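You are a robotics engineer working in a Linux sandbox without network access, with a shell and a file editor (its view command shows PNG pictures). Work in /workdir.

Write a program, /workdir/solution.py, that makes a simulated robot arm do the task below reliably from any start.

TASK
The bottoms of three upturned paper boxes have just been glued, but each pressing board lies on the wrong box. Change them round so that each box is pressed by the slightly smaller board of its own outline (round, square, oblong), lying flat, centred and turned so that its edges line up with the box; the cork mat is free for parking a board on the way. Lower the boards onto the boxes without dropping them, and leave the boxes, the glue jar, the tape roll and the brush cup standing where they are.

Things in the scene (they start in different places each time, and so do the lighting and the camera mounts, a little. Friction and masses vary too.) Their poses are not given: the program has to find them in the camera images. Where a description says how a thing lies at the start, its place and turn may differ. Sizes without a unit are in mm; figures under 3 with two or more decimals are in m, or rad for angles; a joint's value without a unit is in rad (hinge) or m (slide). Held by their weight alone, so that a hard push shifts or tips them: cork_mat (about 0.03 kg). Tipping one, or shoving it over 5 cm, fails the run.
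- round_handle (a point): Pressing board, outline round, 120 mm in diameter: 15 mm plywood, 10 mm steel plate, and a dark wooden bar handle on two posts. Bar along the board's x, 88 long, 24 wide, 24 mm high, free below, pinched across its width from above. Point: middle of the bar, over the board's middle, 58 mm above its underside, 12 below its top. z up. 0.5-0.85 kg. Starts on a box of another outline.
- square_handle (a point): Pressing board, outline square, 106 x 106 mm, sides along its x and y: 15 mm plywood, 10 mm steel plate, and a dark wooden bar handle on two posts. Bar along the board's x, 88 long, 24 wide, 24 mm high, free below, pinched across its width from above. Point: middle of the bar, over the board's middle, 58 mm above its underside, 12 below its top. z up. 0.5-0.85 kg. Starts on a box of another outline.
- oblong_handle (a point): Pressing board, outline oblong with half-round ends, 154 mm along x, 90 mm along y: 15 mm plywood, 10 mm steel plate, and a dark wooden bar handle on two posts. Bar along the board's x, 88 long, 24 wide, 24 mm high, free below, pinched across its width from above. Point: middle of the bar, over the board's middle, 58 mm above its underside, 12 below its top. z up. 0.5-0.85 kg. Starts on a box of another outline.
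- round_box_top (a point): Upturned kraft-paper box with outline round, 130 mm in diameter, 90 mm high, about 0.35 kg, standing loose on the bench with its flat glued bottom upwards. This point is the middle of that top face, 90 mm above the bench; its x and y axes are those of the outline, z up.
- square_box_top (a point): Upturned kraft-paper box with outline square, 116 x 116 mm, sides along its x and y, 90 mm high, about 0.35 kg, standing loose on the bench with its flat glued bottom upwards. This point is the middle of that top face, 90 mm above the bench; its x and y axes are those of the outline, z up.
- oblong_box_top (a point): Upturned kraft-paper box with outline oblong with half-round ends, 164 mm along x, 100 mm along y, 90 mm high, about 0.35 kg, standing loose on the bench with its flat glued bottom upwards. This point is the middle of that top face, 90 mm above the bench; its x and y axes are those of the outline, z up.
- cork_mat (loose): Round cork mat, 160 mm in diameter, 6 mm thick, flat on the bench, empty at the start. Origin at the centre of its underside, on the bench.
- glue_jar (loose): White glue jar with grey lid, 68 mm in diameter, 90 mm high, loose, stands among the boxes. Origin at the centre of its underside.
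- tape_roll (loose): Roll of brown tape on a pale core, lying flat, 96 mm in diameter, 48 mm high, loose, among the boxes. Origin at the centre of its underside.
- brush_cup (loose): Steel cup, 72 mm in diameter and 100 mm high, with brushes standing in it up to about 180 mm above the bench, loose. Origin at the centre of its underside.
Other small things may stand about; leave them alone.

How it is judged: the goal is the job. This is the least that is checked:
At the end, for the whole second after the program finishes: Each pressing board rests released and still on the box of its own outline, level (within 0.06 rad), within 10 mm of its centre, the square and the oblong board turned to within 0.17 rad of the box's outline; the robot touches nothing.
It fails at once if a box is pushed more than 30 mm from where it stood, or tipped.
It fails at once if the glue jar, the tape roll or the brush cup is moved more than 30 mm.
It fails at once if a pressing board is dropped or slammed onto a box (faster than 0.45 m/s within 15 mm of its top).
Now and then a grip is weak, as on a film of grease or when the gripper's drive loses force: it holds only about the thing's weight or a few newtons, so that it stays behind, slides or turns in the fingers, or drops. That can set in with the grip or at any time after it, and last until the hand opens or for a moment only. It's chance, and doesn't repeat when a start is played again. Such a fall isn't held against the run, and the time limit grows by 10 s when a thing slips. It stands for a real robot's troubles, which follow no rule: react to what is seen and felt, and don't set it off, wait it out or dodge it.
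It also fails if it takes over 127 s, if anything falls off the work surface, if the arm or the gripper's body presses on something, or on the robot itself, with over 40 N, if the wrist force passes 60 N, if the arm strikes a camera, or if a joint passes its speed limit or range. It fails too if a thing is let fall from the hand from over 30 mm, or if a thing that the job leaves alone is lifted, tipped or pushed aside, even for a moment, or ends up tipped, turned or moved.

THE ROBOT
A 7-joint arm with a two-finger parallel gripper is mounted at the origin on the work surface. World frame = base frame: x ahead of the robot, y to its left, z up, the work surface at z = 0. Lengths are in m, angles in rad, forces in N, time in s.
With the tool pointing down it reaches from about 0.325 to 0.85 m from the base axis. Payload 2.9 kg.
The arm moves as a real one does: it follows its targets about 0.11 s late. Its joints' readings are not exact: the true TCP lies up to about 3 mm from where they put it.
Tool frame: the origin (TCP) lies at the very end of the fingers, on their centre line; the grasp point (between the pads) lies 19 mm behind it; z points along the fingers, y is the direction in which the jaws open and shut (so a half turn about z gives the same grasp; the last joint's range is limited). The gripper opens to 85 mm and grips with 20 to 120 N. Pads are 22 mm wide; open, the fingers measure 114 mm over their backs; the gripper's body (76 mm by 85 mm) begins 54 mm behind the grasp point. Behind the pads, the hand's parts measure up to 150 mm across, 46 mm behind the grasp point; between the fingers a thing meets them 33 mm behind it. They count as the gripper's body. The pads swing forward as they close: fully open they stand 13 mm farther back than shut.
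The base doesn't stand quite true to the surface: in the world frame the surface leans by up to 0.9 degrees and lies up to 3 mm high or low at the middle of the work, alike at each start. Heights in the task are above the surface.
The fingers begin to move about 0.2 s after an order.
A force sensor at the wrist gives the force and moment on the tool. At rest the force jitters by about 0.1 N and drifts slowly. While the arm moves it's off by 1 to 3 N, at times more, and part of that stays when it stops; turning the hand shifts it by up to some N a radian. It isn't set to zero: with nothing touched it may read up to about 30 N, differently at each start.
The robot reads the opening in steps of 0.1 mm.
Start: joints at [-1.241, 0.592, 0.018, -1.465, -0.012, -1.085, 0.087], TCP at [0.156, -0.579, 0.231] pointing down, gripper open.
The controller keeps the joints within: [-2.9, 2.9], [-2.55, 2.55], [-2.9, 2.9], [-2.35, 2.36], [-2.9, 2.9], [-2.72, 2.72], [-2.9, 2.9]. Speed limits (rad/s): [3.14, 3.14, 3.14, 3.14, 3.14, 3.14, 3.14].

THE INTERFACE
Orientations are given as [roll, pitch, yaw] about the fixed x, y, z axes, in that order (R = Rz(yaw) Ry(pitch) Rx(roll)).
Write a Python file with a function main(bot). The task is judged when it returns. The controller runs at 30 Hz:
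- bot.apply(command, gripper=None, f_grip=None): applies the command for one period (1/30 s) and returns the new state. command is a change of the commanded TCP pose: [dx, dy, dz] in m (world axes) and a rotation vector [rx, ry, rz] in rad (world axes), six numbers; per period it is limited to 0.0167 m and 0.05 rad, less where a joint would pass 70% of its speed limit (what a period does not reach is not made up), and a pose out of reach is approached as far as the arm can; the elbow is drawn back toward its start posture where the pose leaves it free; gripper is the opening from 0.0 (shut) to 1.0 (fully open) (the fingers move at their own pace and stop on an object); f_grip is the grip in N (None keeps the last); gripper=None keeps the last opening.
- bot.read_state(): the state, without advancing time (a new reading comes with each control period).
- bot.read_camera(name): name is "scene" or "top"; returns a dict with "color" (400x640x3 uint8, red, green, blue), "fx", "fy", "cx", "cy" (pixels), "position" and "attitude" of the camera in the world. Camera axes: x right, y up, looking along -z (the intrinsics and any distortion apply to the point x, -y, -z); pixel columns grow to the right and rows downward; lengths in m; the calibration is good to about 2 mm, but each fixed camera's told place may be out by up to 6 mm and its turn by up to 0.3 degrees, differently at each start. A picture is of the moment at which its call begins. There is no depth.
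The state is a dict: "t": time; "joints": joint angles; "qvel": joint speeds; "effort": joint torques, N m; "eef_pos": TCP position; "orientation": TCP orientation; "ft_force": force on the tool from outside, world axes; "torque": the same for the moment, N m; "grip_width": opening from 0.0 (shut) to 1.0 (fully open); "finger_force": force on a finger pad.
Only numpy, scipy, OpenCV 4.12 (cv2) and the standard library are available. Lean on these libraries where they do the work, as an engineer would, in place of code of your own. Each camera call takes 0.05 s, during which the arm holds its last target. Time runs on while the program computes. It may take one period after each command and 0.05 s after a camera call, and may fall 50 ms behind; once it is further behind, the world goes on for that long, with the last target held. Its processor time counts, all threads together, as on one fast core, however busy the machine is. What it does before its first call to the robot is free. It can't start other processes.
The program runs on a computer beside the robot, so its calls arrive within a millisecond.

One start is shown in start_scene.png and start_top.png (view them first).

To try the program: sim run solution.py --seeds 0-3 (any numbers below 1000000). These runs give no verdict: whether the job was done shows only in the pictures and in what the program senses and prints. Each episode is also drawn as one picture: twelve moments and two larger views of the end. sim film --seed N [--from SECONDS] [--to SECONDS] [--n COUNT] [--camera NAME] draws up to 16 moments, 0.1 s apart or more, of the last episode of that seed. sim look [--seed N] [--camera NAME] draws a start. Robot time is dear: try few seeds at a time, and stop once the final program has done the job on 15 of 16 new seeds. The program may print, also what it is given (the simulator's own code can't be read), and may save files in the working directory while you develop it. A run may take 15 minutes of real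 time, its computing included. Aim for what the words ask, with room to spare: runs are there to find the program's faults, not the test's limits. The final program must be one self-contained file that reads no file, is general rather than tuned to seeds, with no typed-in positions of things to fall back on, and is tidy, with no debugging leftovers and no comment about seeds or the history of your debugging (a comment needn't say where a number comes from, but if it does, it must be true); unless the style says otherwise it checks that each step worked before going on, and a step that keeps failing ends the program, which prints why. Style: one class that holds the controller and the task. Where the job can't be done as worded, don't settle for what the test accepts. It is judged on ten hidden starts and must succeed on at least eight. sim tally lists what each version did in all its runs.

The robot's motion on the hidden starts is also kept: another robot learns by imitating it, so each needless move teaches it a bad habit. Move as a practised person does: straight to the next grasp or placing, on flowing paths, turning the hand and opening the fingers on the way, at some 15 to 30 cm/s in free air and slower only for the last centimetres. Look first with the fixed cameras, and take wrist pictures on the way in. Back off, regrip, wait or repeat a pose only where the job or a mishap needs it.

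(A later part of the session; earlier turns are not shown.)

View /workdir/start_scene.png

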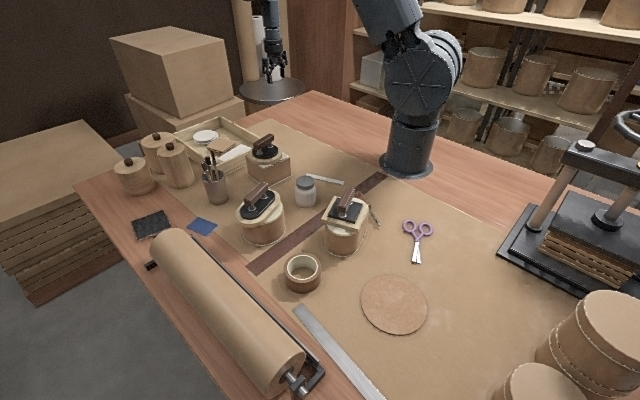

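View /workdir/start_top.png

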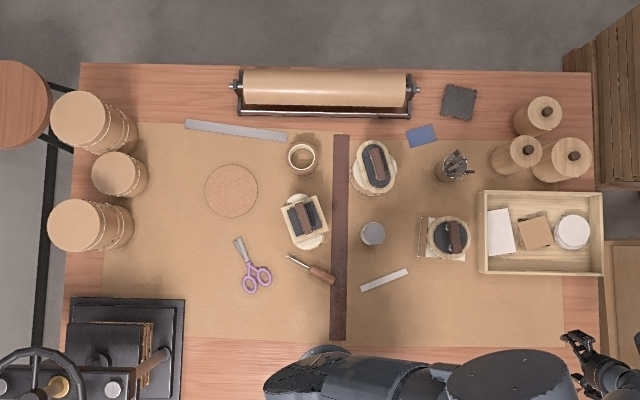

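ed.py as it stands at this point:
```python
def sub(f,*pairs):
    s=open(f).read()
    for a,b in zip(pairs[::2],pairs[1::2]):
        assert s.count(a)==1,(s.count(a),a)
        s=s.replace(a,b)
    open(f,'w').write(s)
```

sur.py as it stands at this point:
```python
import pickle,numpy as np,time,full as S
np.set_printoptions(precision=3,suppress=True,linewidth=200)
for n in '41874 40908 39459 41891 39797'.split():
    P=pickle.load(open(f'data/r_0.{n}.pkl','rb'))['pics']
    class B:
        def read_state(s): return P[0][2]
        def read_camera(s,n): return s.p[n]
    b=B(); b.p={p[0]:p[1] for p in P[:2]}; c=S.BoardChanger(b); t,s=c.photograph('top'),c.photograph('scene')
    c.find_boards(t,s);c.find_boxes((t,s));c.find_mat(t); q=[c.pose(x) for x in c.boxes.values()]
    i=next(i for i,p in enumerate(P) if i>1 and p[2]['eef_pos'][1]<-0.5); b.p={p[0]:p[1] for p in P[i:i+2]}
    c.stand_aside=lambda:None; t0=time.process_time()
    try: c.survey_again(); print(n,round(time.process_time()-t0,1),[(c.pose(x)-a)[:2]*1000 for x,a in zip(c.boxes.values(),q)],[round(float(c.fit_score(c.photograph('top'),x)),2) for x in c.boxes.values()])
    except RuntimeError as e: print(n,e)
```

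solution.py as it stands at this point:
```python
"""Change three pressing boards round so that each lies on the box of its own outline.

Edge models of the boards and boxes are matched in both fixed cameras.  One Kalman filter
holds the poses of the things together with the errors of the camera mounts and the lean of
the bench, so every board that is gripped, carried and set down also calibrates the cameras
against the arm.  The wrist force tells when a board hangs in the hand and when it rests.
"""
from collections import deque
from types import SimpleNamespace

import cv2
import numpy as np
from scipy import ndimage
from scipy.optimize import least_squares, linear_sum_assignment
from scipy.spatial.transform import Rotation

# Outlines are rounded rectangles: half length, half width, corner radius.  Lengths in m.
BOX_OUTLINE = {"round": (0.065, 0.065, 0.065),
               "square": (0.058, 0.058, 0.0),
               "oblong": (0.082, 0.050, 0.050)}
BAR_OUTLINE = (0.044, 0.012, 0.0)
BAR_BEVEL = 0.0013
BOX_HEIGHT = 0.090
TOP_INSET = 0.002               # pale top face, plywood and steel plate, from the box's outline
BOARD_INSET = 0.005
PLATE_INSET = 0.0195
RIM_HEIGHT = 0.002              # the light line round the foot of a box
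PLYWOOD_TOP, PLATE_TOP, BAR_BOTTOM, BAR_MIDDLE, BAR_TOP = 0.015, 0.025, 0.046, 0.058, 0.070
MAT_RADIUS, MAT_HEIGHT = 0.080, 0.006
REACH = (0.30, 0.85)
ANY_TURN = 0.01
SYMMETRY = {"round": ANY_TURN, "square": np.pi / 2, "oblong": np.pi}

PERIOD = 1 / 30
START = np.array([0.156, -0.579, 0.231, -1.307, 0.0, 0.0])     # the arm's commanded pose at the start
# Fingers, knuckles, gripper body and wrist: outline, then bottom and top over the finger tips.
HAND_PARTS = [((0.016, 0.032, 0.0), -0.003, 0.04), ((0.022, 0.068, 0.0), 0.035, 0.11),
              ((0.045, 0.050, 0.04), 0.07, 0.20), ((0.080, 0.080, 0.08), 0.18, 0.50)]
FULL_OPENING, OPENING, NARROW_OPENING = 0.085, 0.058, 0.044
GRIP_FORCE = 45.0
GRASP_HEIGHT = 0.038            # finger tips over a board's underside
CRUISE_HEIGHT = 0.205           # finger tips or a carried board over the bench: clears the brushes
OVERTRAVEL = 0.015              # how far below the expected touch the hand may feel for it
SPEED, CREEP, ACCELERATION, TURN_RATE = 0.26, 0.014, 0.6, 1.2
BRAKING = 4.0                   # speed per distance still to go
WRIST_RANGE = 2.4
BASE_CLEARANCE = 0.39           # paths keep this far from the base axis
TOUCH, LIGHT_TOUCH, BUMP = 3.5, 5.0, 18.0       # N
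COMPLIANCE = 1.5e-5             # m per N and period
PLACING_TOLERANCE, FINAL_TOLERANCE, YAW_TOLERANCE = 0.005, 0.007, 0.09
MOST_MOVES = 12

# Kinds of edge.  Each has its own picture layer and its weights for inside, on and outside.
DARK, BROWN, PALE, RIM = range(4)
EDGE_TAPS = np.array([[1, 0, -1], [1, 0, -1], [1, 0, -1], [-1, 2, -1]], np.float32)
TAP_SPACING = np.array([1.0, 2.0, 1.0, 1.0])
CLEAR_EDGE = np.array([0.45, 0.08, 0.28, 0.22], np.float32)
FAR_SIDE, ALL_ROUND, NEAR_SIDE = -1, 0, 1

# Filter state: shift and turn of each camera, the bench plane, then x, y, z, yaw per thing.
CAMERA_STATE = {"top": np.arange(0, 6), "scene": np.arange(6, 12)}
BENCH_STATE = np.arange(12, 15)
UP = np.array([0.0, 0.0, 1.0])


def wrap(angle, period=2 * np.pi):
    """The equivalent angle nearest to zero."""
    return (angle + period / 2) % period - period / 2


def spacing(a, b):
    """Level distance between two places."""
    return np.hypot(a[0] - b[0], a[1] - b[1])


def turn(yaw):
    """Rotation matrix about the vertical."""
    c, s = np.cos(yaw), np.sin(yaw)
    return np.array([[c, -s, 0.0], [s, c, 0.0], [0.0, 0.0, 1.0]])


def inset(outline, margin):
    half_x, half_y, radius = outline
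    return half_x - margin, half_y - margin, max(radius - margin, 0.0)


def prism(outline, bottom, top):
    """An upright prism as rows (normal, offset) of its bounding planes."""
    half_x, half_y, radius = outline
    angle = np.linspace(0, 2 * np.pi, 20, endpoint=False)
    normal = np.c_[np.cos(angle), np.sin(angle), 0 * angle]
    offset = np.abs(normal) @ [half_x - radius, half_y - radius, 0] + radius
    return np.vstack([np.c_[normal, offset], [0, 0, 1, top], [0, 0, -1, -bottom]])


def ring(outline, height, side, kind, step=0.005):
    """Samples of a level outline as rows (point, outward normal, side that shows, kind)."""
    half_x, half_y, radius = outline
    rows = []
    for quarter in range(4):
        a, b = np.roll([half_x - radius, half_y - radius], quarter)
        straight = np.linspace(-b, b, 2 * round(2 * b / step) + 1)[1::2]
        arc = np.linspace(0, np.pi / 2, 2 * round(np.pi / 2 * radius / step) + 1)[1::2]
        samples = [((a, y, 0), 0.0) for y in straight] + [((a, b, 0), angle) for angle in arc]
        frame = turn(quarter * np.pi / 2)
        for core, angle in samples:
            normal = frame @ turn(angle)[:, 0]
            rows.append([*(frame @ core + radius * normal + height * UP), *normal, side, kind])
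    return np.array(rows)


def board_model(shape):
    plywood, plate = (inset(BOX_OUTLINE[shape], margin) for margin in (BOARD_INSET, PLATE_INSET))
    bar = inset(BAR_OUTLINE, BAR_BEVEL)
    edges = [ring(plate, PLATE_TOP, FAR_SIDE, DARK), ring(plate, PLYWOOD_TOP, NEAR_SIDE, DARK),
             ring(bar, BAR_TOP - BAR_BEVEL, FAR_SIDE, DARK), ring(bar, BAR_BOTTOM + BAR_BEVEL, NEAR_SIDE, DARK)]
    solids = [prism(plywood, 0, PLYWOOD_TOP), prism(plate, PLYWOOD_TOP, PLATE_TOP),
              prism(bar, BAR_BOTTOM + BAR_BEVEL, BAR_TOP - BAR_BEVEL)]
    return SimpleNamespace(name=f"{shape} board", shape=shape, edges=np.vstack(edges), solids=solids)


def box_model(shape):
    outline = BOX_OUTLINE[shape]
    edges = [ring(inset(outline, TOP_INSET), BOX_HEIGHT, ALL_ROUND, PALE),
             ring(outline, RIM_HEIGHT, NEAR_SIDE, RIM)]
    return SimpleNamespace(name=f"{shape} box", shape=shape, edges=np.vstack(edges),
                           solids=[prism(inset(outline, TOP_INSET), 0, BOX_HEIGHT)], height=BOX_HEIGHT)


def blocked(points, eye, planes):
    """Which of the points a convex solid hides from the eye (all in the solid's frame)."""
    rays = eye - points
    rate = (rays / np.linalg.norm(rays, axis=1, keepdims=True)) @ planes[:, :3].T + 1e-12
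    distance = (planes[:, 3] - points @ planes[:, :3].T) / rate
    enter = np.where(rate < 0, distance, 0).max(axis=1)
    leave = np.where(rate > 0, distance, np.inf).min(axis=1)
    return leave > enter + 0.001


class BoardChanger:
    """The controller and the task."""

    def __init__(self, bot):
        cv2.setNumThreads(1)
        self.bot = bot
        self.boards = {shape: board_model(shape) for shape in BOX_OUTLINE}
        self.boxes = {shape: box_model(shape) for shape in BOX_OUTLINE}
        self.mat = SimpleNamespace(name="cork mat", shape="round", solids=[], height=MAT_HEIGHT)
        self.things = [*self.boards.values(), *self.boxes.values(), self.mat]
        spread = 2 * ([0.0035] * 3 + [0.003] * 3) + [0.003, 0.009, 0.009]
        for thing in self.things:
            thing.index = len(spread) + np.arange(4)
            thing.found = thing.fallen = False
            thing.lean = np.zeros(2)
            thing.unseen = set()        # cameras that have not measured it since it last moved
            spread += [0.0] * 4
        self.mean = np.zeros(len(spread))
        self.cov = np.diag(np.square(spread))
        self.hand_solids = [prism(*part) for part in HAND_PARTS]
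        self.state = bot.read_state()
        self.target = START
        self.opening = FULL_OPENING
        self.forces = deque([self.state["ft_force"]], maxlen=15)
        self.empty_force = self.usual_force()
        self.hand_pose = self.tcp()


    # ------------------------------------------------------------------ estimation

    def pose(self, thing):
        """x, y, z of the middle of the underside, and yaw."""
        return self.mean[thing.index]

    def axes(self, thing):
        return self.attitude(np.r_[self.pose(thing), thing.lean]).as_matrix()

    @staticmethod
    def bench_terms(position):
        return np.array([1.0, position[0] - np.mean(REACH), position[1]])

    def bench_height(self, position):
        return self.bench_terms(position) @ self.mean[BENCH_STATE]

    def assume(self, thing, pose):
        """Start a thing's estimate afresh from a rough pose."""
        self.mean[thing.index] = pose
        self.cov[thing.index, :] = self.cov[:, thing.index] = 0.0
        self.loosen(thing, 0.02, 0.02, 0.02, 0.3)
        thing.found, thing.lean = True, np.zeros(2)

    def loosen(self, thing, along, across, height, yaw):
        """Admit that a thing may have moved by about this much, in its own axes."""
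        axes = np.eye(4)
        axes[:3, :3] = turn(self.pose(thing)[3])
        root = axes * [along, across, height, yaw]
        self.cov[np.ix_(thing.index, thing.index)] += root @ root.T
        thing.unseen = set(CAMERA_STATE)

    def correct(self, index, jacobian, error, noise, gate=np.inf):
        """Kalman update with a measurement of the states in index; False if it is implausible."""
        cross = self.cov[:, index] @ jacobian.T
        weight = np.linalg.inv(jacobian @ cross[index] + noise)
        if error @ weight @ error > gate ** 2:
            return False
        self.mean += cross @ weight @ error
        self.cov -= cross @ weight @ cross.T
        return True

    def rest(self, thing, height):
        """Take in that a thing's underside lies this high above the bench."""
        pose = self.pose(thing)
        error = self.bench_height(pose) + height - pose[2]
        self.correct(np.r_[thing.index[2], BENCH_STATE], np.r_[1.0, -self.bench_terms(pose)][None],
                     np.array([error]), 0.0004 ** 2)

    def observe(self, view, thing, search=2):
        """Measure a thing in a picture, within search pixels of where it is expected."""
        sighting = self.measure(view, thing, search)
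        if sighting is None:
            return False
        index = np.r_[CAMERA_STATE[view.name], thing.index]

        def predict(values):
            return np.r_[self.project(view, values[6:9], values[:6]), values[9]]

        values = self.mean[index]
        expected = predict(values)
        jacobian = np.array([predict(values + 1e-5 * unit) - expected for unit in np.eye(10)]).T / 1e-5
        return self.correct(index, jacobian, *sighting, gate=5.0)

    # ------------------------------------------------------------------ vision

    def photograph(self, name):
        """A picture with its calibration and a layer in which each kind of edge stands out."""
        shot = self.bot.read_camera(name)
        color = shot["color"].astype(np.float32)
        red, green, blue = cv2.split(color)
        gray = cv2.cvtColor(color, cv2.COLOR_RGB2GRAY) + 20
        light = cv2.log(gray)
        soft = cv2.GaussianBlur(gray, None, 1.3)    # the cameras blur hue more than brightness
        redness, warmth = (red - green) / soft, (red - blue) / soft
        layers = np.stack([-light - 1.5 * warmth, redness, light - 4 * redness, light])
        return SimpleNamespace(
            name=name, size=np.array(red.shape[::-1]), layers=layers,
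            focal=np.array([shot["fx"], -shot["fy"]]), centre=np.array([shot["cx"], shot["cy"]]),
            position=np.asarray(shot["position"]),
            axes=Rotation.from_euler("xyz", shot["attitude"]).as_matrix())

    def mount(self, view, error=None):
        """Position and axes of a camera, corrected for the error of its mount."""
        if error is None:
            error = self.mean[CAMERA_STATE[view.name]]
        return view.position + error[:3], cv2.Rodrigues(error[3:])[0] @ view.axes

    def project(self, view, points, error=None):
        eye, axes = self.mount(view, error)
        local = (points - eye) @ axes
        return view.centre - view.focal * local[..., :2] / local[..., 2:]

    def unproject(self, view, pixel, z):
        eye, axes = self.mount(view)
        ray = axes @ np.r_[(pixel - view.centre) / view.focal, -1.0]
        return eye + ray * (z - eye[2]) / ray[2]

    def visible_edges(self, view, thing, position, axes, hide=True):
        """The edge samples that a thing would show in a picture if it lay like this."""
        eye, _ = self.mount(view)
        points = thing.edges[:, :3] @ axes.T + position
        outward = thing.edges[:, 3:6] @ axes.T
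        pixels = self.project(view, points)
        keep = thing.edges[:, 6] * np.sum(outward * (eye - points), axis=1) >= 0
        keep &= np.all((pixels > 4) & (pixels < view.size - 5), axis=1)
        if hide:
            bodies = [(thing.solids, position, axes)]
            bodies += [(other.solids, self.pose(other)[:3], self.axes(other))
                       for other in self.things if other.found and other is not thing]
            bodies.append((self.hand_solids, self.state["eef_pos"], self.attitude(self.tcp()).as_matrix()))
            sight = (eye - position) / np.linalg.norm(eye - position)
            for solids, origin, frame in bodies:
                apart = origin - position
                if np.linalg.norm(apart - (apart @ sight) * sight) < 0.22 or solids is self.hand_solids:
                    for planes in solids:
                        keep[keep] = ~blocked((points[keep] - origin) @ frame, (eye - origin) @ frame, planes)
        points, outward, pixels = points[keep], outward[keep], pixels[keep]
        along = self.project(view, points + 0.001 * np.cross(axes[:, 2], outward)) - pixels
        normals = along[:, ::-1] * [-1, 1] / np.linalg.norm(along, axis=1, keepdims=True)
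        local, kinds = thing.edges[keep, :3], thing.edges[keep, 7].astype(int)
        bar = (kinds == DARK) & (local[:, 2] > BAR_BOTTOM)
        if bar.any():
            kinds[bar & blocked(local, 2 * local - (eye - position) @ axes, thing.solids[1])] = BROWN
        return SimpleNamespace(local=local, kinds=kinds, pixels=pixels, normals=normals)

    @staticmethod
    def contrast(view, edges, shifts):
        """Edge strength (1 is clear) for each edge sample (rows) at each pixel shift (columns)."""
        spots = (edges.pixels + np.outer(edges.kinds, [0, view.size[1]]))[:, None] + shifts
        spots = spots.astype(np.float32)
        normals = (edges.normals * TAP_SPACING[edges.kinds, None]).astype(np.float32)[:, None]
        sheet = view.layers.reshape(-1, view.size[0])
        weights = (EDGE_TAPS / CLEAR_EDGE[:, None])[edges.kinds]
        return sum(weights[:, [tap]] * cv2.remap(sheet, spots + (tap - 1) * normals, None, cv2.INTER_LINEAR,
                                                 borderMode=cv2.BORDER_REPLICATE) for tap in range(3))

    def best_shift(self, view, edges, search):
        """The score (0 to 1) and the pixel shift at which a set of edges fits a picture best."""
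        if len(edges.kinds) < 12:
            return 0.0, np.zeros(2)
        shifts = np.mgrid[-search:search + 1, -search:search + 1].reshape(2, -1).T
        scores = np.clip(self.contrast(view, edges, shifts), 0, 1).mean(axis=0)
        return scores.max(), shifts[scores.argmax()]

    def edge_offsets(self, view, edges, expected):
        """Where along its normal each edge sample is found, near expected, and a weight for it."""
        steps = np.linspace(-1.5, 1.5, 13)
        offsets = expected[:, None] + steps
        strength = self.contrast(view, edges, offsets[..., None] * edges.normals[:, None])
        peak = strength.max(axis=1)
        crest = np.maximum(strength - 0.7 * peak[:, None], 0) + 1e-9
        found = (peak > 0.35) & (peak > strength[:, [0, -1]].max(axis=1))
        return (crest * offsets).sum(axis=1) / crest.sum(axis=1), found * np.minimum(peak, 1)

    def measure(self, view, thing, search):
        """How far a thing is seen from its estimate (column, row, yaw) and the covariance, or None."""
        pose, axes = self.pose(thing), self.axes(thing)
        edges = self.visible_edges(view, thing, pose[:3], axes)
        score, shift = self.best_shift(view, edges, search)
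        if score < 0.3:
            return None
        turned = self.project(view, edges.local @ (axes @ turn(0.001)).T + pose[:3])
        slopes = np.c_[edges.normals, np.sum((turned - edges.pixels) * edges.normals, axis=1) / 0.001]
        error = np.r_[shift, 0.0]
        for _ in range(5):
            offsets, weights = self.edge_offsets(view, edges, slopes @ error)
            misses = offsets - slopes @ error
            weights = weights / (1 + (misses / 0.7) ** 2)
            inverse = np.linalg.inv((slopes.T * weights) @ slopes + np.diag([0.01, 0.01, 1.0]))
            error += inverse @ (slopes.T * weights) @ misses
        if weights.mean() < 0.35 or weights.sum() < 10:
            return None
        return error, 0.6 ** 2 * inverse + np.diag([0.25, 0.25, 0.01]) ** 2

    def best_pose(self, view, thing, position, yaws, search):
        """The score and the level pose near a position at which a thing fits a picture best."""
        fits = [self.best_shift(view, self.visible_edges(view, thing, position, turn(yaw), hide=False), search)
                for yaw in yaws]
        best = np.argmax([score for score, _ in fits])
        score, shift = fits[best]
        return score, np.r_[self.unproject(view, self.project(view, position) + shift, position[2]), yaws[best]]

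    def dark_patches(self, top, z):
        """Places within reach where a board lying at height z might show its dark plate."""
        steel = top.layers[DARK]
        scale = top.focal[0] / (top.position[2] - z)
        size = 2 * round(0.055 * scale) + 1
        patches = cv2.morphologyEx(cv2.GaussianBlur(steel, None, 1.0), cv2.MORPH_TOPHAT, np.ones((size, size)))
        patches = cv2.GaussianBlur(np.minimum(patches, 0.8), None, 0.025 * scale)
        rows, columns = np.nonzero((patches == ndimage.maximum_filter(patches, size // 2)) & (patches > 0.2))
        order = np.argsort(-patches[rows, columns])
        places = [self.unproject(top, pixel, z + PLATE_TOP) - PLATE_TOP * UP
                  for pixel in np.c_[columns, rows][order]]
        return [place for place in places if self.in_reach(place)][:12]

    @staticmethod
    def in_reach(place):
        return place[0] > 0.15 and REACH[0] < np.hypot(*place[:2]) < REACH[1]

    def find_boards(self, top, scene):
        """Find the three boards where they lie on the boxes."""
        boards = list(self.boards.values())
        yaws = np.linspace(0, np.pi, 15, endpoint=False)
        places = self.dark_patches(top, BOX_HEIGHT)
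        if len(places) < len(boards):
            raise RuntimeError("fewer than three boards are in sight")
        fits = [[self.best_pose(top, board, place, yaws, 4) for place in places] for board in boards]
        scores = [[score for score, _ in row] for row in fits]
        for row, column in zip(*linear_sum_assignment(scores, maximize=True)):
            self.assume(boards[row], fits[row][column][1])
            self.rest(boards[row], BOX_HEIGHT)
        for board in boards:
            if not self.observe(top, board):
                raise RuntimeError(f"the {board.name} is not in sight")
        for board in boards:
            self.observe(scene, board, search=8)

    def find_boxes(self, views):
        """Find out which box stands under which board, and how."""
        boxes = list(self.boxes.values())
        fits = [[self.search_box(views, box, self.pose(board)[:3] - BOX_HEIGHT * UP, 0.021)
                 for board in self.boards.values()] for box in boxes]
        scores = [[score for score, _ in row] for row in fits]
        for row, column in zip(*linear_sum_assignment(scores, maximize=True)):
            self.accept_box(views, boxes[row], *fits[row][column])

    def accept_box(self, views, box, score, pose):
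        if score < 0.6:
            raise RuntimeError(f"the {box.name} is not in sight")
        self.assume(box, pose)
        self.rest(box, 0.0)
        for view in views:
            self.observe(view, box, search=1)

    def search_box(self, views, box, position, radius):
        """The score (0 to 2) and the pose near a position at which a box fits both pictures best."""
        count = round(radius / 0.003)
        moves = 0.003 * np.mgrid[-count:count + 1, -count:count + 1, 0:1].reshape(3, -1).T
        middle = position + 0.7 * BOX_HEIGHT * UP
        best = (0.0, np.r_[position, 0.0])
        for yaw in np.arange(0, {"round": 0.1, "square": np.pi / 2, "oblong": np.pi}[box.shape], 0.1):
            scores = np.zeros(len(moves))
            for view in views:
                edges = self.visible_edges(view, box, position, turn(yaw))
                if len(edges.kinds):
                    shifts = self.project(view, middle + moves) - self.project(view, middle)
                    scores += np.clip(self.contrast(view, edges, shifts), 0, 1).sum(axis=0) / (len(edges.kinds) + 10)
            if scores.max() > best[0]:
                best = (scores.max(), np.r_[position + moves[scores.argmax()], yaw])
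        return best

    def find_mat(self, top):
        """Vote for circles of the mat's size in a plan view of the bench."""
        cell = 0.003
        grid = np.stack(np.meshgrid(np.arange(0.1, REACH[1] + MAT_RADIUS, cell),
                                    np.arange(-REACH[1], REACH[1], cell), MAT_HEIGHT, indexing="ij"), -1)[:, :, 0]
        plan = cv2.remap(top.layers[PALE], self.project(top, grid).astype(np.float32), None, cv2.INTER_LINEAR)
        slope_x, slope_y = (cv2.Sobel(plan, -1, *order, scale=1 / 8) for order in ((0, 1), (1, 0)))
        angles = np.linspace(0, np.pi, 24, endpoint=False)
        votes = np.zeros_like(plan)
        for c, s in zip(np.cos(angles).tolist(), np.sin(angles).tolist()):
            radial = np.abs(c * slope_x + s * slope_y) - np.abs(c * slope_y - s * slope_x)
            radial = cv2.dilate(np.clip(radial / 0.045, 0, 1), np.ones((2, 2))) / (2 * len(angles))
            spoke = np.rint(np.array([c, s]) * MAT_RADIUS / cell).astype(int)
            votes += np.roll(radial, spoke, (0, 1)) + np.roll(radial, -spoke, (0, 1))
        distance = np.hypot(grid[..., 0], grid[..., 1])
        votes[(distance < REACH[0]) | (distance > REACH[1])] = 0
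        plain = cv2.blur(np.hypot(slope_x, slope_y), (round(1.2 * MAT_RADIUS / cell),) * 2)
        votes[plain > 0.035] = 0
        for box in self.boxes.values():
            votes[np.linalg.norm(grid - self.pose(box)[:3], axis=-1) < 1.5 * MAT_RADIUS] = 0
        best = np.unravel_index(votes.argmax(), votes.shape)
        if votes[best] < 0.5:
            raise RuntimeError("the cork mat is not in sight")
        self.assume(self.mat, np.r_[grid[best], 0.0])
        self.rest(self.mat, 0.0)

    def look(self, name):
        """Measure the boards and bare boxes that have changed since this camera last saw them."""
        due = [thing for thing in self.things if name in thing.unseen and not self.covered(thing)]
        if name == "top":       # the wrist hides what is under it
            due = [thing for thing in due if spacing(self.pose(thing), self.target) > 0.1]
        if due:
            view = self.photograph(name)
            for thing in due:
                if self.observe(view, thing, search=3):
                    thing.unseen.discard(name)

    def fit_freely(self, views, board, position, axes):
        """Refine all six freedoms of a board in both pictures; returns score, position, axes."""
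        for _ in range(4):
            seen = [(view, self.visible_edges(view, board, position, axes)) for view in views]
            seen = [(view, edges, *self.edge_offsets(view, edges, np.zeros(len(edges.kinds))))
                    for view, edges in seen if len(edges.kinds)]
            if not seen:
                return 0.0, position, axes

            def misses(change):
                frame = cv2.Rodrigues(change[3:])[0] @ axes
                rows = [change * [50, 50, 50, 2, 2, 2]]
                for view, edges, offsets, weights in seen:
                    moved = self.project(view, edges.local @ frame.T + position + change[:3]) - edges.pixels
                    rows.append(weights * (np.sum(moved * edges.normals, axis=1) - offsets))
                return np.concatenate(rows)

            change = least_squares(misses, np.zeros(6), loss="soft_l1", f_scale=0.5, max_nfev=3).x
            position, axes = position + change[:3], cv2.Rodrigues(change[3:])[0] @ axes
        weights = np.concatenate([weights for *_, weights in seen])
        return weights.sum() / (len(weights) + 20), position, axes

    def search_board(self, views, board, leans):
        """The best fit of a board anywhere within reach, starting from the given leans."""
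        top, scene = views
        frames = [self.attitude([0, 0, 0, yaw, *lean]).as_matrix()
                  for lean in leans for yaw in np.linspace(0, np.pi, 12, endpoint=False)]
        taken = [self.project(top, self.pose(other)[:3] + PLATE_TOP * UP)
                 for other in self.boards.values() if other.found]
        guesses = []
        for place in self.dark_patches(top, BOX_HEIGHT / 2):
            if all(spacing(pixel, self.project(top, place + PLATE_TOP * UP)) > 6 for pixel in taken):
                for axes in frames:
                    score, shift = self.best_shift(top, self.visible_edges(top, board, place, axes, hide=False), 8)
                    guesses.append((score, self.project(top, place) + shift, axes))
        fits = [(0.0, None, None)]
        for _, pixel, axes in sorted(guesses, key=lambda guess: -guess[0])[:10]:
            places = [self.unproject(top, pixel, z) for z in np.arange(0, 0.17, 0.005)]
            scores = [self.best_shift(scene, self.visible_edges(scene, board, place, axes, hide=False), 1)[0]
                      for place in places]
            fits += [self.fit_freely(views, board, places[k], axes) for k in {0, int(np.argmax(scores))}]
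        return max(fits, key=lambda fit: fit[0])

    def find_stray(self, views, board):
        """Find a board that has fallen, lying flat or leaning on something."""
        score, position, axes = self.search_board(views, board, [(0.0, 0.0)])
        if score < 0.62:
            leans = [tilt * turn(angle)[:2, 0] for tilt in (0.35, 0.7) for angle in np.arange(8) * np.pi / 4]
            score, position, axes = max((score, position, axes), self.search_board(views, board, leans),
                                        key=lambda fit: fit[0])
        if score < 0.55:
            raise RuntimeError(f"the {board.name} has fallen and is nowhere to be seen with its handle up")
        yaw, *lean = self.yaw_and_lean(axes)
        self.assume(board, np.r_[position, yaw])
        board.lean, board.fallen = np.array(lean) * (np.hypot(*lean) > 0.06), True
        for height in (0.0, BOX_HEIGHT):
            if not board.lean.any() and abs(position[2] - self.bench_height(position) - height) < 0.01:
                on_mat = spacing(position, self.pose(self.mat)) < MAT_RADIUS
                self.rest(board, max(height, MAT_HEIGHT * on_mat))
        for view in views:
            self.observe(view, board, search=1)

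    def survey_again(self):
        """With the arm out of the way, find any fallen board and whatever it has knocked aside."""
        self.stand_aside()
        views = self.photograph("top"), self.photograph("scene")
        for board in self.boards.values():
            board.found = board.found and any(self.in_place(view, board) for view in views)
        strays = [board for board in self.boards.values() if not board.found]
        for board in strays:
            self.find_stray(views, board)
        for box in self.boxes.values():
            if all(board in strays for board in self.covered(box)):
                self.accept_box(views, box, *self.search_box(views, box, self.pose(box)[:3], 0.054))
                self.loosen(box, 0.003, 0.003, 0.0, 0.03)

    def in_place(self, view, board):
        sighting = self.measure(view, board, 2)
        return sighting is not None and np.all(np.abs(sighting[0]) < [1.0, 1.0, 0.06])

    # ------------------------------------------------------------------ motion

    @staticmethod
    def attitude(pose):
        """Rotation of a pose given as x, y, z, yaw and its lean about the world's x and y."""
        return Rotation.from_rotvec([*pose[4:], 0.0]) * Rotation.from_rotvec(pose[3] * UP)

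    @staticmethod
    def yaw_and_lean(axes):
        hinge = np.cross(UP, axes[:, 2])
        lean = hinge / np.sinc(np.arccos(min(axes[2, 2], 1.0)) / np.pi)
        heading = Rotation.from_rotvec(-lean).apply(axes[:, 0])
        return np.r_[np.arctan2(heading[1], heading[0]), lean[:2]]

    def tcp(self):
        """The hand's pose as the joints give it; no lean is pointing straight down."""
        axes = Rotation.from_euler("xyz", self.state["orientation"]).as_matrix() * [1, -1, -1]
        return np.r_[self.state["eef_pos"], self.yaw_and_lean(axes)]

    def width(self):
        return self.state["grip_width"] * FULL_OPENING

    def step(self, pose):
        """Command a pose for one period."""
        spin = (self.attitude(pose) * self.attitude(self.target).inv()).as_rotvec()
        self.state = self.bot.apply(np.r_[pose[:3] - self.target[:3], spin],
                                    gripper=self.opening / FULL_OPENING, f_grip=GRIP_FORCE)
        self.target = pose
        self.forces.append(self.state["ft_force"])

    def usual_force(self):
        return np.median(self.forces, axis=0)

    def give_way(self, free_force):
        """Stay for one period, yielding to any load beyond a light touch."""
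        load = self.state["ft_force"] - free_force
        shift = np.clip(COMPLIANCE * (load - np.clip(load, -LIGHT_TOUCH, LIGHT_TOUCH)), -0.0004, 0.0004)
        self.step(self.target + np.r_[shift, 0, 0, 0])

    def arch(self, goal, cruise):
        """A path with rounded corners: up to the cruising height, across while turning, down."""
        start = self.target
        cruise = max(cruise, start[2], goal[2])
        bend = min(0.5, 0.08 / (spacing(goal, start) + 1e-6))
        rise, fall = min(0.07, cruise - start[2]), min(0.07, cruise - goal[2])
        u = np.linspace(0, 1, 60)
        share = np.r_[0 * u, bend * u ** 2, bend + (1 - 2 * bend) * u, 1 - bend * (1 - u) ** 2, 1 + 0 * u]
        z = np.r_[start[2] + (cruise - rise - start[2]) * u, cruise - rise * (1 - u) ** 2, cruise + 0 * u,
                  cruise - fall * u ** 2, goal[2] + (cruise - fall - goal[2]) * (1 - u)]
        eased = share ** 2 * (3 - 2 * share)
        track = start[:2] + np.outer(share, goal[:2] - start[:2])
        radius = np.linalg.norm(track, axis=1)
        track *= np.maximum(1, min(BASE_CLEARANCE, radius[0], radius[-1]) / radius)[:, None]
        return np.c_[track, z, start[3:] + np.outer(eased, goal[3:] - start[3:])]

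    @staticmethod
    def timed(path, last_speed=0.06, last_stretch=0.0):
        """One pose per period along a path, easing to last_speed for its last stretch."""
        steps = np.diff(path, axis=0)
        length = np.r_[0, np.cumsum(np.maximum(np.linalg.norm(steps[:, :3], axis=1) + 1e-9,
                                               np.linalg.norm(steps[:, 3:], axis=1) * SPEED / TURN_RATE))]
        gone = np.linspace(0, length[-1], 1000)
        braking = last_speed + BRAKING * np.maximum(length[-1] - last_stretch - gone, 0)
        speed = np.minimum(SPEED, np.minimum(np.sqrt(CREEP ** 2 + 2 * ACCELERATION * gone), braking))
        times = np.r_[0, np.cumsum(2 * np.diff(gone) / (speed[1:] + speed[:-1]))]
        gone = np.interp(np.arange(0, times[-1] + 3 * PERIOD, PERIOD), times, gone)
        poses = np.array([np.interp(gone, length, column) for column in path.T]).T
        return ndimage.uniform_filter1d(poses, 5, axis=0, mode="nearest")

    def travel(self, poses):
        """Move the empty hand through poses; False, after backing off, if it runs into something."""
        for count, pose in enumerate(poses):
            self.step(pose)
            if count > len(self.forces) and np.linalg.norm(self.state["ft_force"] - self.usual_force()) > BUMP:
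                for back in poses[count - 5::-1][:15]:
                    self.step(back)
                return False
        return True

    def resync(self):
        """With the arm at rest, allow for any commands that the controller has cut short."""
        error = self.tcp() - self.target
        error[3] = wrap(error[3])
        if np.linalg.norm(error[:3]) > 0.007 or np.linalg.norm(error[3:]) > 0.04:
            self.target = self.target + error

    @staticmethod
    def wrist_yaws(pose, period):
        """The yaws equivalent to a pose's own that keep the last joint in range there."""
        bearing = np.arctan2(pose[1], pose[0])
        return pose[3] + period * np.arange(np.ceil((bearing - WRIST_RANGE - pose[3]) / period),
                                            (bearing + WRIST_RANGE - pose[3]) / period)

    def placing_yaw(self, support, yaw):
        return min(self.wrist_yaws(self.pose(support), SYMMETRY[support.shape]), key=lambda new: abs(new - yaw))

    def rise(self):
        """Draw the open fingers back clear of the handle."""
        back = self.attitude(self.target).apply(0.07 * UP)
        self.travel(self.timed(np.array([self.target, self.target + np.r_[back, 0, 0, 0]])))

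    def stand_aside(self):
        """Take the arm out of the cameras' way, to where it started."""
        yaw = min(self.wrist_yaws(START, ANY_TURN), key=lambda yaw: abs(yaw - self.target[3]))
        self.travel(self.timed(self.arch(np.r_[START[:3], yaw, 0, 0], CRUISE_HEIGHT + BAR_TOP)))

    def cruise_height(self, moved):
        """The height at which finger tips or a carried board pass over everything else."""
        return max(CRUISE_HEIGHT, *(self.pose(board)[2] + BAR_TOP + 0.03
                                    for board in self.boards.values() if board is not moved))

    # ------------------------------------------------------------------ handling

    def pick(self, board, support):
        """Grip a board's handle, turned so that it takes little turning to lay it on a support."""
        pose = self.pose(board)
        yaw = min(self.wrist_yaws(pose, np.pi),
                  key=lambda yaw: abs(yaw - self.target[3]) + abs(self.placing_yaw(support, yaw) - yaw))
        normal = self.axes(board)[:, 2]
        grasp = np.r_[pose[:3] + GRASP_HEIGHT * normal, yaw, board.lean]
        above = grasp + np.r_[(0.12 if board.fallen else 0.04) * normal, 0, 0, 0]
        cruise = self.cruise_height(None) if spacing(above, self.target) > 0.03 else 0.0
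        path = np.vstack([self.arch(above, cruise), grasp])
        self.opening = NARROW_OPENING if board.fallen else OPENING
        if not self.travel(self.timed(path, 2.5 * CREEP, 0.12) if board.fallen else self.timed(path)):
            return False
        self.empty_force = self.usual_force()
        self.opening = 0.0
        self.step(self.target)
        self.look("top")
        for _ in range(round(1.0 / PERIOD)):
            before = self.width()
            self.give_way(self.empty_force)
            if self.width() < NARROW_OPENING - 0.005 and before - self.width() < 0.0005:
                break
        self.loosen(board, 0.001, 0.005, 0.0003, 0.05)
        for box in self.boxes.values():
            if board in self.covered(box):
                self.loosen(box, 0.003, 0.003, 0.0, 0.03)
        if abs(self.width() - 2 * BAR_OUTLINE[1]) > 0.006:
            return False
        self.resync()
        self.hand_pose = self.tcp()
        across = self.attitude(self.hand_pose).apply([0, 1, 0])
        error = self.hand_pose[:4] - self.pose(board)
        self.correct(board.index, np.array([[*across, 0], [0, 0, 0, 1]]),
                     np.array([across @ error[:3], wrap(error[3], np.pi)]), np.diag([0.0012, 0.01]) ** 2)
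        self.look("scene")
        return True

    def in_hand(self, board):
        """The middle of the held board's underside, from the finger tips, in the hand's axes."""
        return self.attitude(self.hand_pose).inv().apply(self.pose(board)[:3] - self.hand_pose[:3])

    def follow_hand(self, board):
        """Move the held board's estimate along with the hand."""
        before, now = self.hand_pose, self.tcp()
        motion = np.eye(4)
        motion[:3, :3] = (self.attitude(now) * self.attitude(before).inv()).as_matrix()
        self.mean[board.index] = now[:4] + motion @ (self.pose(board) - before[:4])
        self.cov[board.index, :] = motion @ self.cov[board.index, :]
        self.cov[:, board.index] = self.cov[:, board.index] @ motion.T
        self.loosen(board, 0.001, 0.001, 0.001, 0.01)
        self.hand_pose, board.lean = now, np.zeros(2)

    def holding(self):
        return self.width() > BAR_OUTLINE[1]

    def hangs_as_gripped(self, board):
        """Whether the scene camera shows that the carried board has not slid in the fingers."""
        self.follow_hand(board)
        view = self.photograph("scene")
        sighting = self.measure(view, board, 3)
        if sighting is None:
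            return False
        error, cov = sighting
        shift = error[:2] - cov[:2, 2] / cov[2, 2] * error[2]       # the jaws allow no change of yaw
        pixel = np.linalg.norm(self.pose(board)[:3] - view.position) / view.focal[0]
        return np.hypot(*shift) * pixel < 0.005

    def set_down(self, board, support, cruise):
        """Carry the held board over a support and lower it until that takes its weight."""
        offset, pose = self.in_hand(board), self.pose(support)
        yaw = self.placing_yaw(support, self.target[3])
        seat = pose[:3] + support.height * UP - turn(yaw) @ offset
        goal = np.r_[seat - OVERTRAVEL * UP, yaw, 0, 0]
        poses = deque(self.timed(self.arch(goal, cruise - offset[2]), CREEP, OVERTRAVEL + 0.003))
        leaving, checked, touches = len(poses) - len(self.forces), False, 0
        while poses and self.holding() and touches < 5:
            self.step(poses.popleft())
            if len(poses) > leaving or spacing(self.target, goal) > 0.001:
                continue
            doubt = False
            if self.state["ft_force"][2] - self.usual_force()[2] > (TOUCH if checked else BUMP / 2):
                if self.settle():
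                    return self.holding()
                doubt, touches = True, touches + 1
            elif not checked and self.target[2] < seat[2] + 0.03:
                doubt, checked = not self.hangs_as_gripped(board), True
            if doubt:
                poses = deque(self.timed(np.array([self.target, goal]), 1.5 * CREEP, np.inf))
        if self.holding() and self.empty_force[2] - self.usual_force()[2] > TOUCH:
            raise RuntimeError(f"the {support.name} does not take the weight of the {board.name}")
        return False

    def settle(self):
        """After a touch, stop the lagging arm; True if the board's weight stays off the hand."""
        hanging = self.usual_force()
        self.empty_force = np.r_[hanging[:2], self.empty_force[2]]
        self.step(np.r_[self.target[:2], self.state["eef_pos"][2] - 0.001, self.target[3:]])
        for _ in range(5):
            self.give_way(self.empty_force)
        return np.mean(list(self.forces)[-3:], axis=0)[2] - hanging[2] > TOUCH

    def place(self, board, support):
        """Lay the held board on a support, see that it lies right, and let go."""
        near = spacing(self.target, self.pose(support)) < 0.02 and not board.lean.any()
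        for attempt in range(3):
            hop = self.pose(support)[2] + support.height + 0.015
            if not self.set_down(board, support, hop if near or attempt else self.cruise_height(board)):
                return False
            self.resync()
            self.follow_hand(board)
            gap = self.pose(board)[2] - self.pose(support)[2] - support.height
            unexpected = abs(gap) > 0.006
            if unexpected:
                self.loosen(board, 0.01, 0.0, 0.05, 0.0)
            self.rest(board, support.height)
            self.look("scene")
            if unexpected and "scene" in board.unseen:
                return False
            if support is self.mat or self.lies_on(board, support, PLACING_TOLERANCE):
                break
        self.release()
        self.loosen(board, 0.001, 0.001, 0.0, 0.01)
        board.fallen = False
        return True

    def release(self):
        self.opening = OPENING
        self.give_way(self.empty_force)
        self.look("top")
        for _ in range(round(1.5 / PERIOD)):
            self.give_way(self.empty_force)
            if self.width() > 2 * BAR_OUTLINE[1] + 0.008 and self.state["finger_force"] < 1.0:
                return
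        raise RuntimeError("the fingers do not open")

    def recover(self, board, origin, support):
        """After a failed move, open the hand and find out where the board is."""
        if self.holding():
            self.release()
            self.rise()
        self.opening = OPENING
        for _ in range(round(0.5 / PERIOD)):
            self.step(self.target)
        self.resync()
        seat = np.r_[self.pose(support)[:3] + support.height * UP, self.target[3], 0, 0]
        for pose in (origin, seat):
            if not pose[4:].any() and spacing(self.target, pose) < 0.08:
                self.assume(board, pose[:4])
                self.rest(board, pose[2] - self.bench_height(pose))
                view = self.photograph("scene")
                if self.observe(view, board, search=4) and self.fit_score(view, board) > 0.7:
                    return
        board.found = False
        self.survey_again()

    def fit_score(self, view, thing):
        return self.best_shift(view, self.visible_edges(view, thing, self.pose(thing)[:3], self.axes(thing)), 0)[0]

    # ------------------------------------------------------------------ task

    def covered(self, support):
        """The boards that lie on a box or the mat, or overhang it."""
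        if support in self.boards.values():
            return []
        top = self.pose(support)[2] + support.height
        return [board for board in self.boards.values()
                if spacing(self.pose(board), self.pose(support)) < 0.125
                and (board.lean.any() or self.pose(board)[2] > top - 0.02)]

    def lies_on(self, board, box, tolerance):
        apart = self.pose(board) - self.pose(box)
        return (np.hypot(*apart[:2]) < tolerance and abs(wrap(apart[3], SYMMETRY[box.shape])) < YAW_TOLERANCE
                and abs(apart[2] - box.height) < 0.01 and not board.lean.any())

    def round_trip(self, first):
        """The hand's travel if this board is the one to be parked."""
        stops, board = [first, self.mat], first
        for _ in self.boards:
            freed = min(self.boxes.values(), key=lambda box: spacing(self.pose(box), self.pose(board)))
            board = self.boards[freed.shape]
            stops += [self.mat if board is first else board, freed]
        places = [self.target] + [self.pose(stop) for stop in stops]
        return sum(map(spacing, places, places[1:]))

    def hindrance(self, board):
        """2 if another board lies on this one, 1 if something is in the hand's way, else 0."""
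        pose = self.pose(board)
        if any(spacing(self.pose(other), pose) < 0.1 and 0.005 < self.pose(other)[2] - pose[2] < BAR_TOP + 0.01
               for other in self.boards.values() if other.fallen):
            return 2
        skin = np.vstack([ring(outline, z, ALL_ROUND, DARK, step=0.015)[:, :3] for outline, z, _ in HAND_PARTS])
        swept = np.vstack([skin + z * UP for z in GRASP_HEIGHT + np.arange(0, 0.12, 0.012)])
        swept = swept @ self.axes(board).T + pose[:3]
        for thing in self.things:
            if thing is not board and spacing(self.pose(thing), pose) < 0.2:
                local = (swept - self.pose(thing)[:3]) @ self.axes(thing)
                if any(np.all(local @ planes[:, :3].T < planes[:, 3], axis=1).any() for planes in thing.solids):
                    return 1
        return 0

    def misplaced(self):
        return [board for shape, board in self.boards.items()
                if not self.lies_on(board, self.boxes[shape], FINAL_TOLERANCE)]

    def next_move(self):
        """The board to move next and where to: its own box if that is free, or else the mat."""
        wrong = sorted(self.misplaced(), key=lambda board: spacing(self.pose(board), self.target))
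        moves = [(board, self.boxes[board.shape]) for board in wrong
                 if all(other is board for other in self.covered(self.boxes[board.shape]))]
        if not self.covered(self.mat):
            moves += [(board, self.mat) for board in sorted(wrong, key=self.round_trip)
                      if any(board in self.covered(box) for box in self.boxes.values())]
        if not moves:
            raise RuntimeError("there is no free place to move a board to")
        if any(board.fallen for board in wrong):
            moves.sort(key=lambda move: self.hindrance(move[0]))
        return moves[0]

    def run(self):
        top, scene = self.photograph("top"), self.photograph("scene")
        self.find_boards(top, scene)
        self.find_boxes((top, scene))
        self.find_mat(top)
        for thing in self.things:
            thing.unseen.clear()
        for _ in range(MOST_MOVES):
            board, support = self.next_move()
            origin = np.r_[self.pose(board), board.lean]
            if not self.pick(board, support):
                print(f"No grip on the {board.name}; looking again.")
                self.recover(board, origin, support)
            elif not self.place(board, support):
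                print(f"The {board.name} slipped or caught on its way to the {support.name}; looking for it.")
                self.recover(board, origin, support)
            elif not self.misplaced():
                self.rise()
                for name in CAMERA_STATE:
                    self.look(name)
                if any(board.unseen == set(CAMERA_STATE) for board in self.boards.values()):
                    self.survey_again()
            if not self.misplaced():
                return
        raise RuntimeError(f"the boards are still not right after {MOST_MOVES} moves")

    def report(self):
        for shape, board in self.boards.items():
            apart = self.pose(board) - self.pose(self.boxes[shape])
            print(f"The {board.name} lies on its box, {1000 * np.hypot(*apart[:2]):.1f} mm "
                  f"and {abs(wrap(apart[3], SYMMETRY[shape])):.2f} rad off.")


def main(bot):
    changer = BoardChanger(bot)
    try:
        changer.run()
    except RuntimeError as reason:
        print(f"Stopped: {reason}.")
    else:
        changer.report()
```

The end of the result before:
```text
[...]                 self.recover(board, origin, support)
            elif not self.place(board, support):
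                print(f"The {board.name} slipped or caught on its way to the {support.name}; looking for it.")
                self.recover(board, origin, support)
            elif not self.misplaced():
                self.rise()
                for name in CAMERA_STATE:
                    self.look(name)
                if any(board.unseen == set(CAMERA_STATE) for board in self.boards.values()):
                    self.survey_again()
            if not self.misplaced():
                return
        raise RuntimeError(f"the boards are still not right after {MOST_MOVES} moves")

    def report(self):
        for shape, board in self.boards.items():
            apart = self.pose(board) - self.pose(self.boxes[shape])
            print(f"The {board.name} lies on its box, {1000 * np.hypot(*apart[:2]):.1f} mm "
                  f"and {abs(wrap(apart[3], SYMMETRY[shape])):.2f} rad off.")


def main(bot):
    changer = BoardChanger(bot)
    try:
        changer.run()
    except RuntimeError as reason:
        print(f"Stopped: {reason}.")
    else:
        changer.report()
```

```bash
cd /workdir; python3 - <<'E'
from ed import sub
s=open('p_act.py').read()
def rep(a,b,new):
    global s
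    i=s.index(a); j=s.index(b,i); s=s[:i]+new+s[j:]
rep('                for axes in frames:','        fits = [(0.0','''                matches = [(*self.best_shift(top, self.visible_edges(top, board, place, axes, hide=False), 8), axes)
                           for axes in frames]
                guesses += [(score, self.project(top, place) + shift, axes)
                            for score, shift, axes in sorted(matches, key=lambda match: -match[0])[:4]]
''')
rep('    def find_stray(','        yaw, *lean','''    def find_stray(self, views):
        """Find the clearest of the missing boards, lying flat or leaning on something."""
        missing = [board for board in self.boards.values() if not board.found]
        leaning = [tilt * turn(angle)[:2, 0] for tilt in (0.35, 0.7) for angle in np.arange(8) * np.pi / 4]
        fits = []
        for leans in ([(0.0, 0.0)], leaning):
            fits += [(*self.search_board(views, board, leans), board) for board in missing]
            score, position, axes, board = max(fits, key=lambda fit: fit[0])
            if score > 0.68:
                break
        self.note('stray', board.name, score, position, axes is not None and axes[:, 2])
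        if score < 0.55:
            raise RuntimeError(f"the {board.name} has fallen and is nowhere to be seen with its handle up")
''')
rep('    def fit_score','    # ------------------------------------------------------------------ task','')
open('p_act.py','w').write(s)
sub('p_act.py','''        for board in strays:
            self.find_stray(views, board)''','''        for _ in strays:
            self.find_stray(views)''','[:10]','[:12]',
'''    def in_place(self, view, board):
''','''    def fit_score(self, view, thing):
        """How well (0 to 1) a thing's estimate fits a picture."""
        return self.best_shift(view, self.visible_edges(view, thing, self.pose(thing)[:3], self.axes(thing)), 0)[0]

    def in_place(self, view, board):
        """Whether a picture shows a board where it is thought to be."""
''','return self.width() > BAR_OUTLINE[1]','return self.width() > BAR_WIDTH - 0.004',
'if abs(self.width() - 2 * BAR_OUTLINE[1]) > 0.006:','if not self.holding() or self.width() > BAR_WIDTH + 0.006:','2 * BAR_OUTLINE[1] + 0.008','BAR_WIDTH + 0.008',
'''            doubt = False
            if self.state["ft_force"][2] - self.usual_force()[2] > (TOUCH if checked else BUMP / 2):''',
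'''            doubt, push = False, self.state["ft_force"][2]
            if push - self.usual_force()[2] > (TOUCH if checked else BUMP / 2) or push - self.empty_force[2] > BUMP:''',
'''            self.rise()
        self.opening = OPENING
        for _ in range(round(0.5 / PERIOD)):
            self.step(self.target)
''','''            self.rise()
        self.opening = OPENING
        level = self.state["eef_pos"][2]    # the lagging arm must not come down on a board it has lost
        for _ in range(round(0.5 / PERIOD)):
            self.step(self.target + np.r_[np.clip(level - self.target[2], 0, 0.013) * UP, 0, 0, 0])
''','''    def run(self):
''','''    def run(self):
        """Find everything, then move boards until each is seen to lie on its own box."""
''')
sub('p_head.py','BAR_BOTTOM, BAR_MIDDLE, BAR_TOP = 0.015, 0.025, 0.046, 0.058, 0.070','BAR_BOTTOM, BAR_TOP = 0.015, 0.025, 0.046, 0.070','BAR_OUTLINE = (0.044, 0.012, 0.0)','BAR_WIDTH = 0.024\nBAR_OUTLINE = (0.044, BAR_WIDTH / 2, 0.0)')
s=open('p_init.py').read().rstrip('\n')+'\n\n';open('p_init.py','w').write(s)
E
sh mk; python3 sur.py; awk 'length>120' solution.py; grep -nE "note|dbg|seed" solution.py; wc -l solution.py; sim run solution.py --seeds 200-207 | grep -v printed
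```

```text
0.00 stray oblong board 0.8244 [ 0.369 -0.272  0.089] [-0.008 -0.006  1.   ]
0.00 stray square board 0.7411 [0.498 0.176 0.002] [ 0.032 -0.015  0.999]
0.00 stray round board 0.72 [ 0.52  -0.105 -0.001] [-0.031  0.003  1.   ]
41874 3.9 [array([-8.987, 24.04 ]), array([ 36.631, -27.565]), array([-0.028, -1.918])] [1.0, 0.69, 0.72]
0.00 stray square board 0.8676 [ 0.562 -0.036  0.09 ] [0.015 0.006 1.   ]
0.00 stray round board 0.7207 [ 0.458 -0.035  0.025] [0.334 0.172 0.927]
40908 4.6 [array([-0.33 , -0.126]), array([ 0.027, -0.45 ]), array([4.593, 0.742])] [0.59, 0.86, 0.78]
0.00 stray oblong board 0.8611 [0.518 0.158 0.087] [-0.02   0.003  1.   ]
0.00 stray round board 0.774 [0.562 0.05  0.097] [-0.009 -0.155  0.988]
0.00 stray square board 0.7685 [ 0.479 -0.33   0.009] [0.003 0.001 1.   ]
39459 4.4 [array([-0.351,  0.696]), array([0.234, 0.057]), array([ 0.626, -2.003])] [0.8, 0.91, 0.53]
0.00 stray square board 0.8768 [ 0.365 -0.301  0.003] [-0.033  0.004  0.999]
0.00 stray oblong board 0.8346 [0.639 0.067 0.002] [-0.034  0.001  0.999]
41891 2.2 [array([-12.66 ,  23.427]), array([-0.514,  0.048]), array([  1.187, -19.644])] [0.79, 0.58, 0.78]
0.00 stray round board 0.4695 [0.433 0.088 0.1  ] [-0.004  0.294  0.956]
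39797 the round board has fallen and is nowhere to be seen with its handle up
915 solution.py
seed 200: ran (30.05 s, 0.77 s of it while the program computed)
  peaks (forces smoothed over 0.04 s; joint_speed as a share of its limit): {'wrist_N': 16.47, 'joint_speed': 0.32}
    The round board lies on its box, 1.2 mm and 0.00 rad off.
    The square board lies on its box, 1.1 mm and 0.01 rad off.
    The oblong board lies on its box, 2.1 mm and 0.01 rad off.
seed 201: ran (29.69 s, 0.69 s of it while the program computed)
  peaks (forces smoothed over 0.04 s; joint_speed as a share of its limit): {'wrist_N': 13.37, 'joint_speed': 0.2}
    The round board lies on its box, 1.6 mm and 0.00 rad off.
    The square board lies on its box, 1.8 mm and 0.01 rad off.
    The oblong board lies on its box, 1.5 mm and 0.00 rad off.
seed 202: ran (30.26 s, 0.74 s of it while the program computed)
  peaks (forces smoothed over 0.04 s; joint_speed as a share of its limit): {'wrist_N': 27.72, 'joint_speed': 0.24}
    The round board lies on its box, 1.2 mm and 0.00 rad off.
    The square board lies on its box, 0.4 mm and 0.00 rad off.
    The oblong board lies on its box, 0.6 mm and 0.01 rad off.
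seed 203: ran (30.77 s, 0.73 s of it while the program computed)
  peaks (forces smoothed over 0.04 s; joint_speed as a share of its limit): {'wrist_N': 18.89, 'joint_speed': 0.3}
    The round board lies on its box, 1.7 mm and 0.00 rad off.
    The square board lies on its box, 0.6 mm and 0.01 rad off.
    The oblong board lies on its box, 1.5 mm and 0.01 rad off.
seed 204: ran (29.42 s, 0.73 s of it while the program computed)
  peaks (forces smoothed over 0.04 s; joint_speed as a share of its limit): {'wrist_N': 32.53, 'joint_speed': 0.5}
    The round board lies on its box, 0.6 mm and 0.00 rad off.
    The square board lies on its box, 1.2 mm and 0.01 rad off.
    The oblong board lies on its box, 1.2 mm and 0.00 rad off.
seed 205: ran (31.92 s, 0.72 s of it while the program computed)
  peaks (forces smoothed over 0.04 s; joint_speed as a share of its limit): {'wrist_N': 26.07, 'joint_speed': 0.49}
    The square board slipped or caught on its way to the cork mat; looking for it.
    The round board lies on its box, 2.5 mm and 0.00 rad off.
    The square board lies on its box, 1.4 mm and 0.01 rad off.
    The oblong board lies on its box, 0.4 mm and 0.01 rad off.
seed 206: ran (32.99 s, 0.71 s of it while the program computed)
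  peaks (forces smoothed over 0.04 s; joint_speed as a share of its limit): {'wrist_N': 19.08, 'joint_speed': 0.31}
    The round board lies on its box, 1.9 mm and 0.00 rad off.
    The square board lies on its box, 1.9 mm and 0.01 rad off.
    The oblong board lies on its box, 1.3 mm and 0.01 rad off.
seed 207: ran (32.21 s, 0.69 s of it while the program computed)
  peaks (forces smoothed over 0.04 s; joint_speed as a share of its limit): {'wrist_N': 17.63, 'joint_speed': 0.42}
    The round board lies on its box, 0.6 mm and 0.00 rad off.
    The square board lies on its box, 2.3 mm and 0.00 rad off.
    The oblong board lies on its box, 1.5 mm and 0.00 rad off.
seed 200 drawn, picture: /workdir/pics/film_48_200.png
seed 201 drawn, picture: /workdir/pics/film_48_201.png
seed 202 drawn, picture: /workdir/pics/film_48_202.png
seed 203 drawn, picture: /workdir/pics/film_48_203.png
seed 204 drawn, picture: /workdir/pics/film_48_204.png
seed 205 drawn, picture: /workdir/pics/film_48_205.png
seed 206 drawn, picture: /workdir/pics/film_48_206.png
seed 207 drawn, picture: /workdir/pics/film_48_207.png
8 run
```

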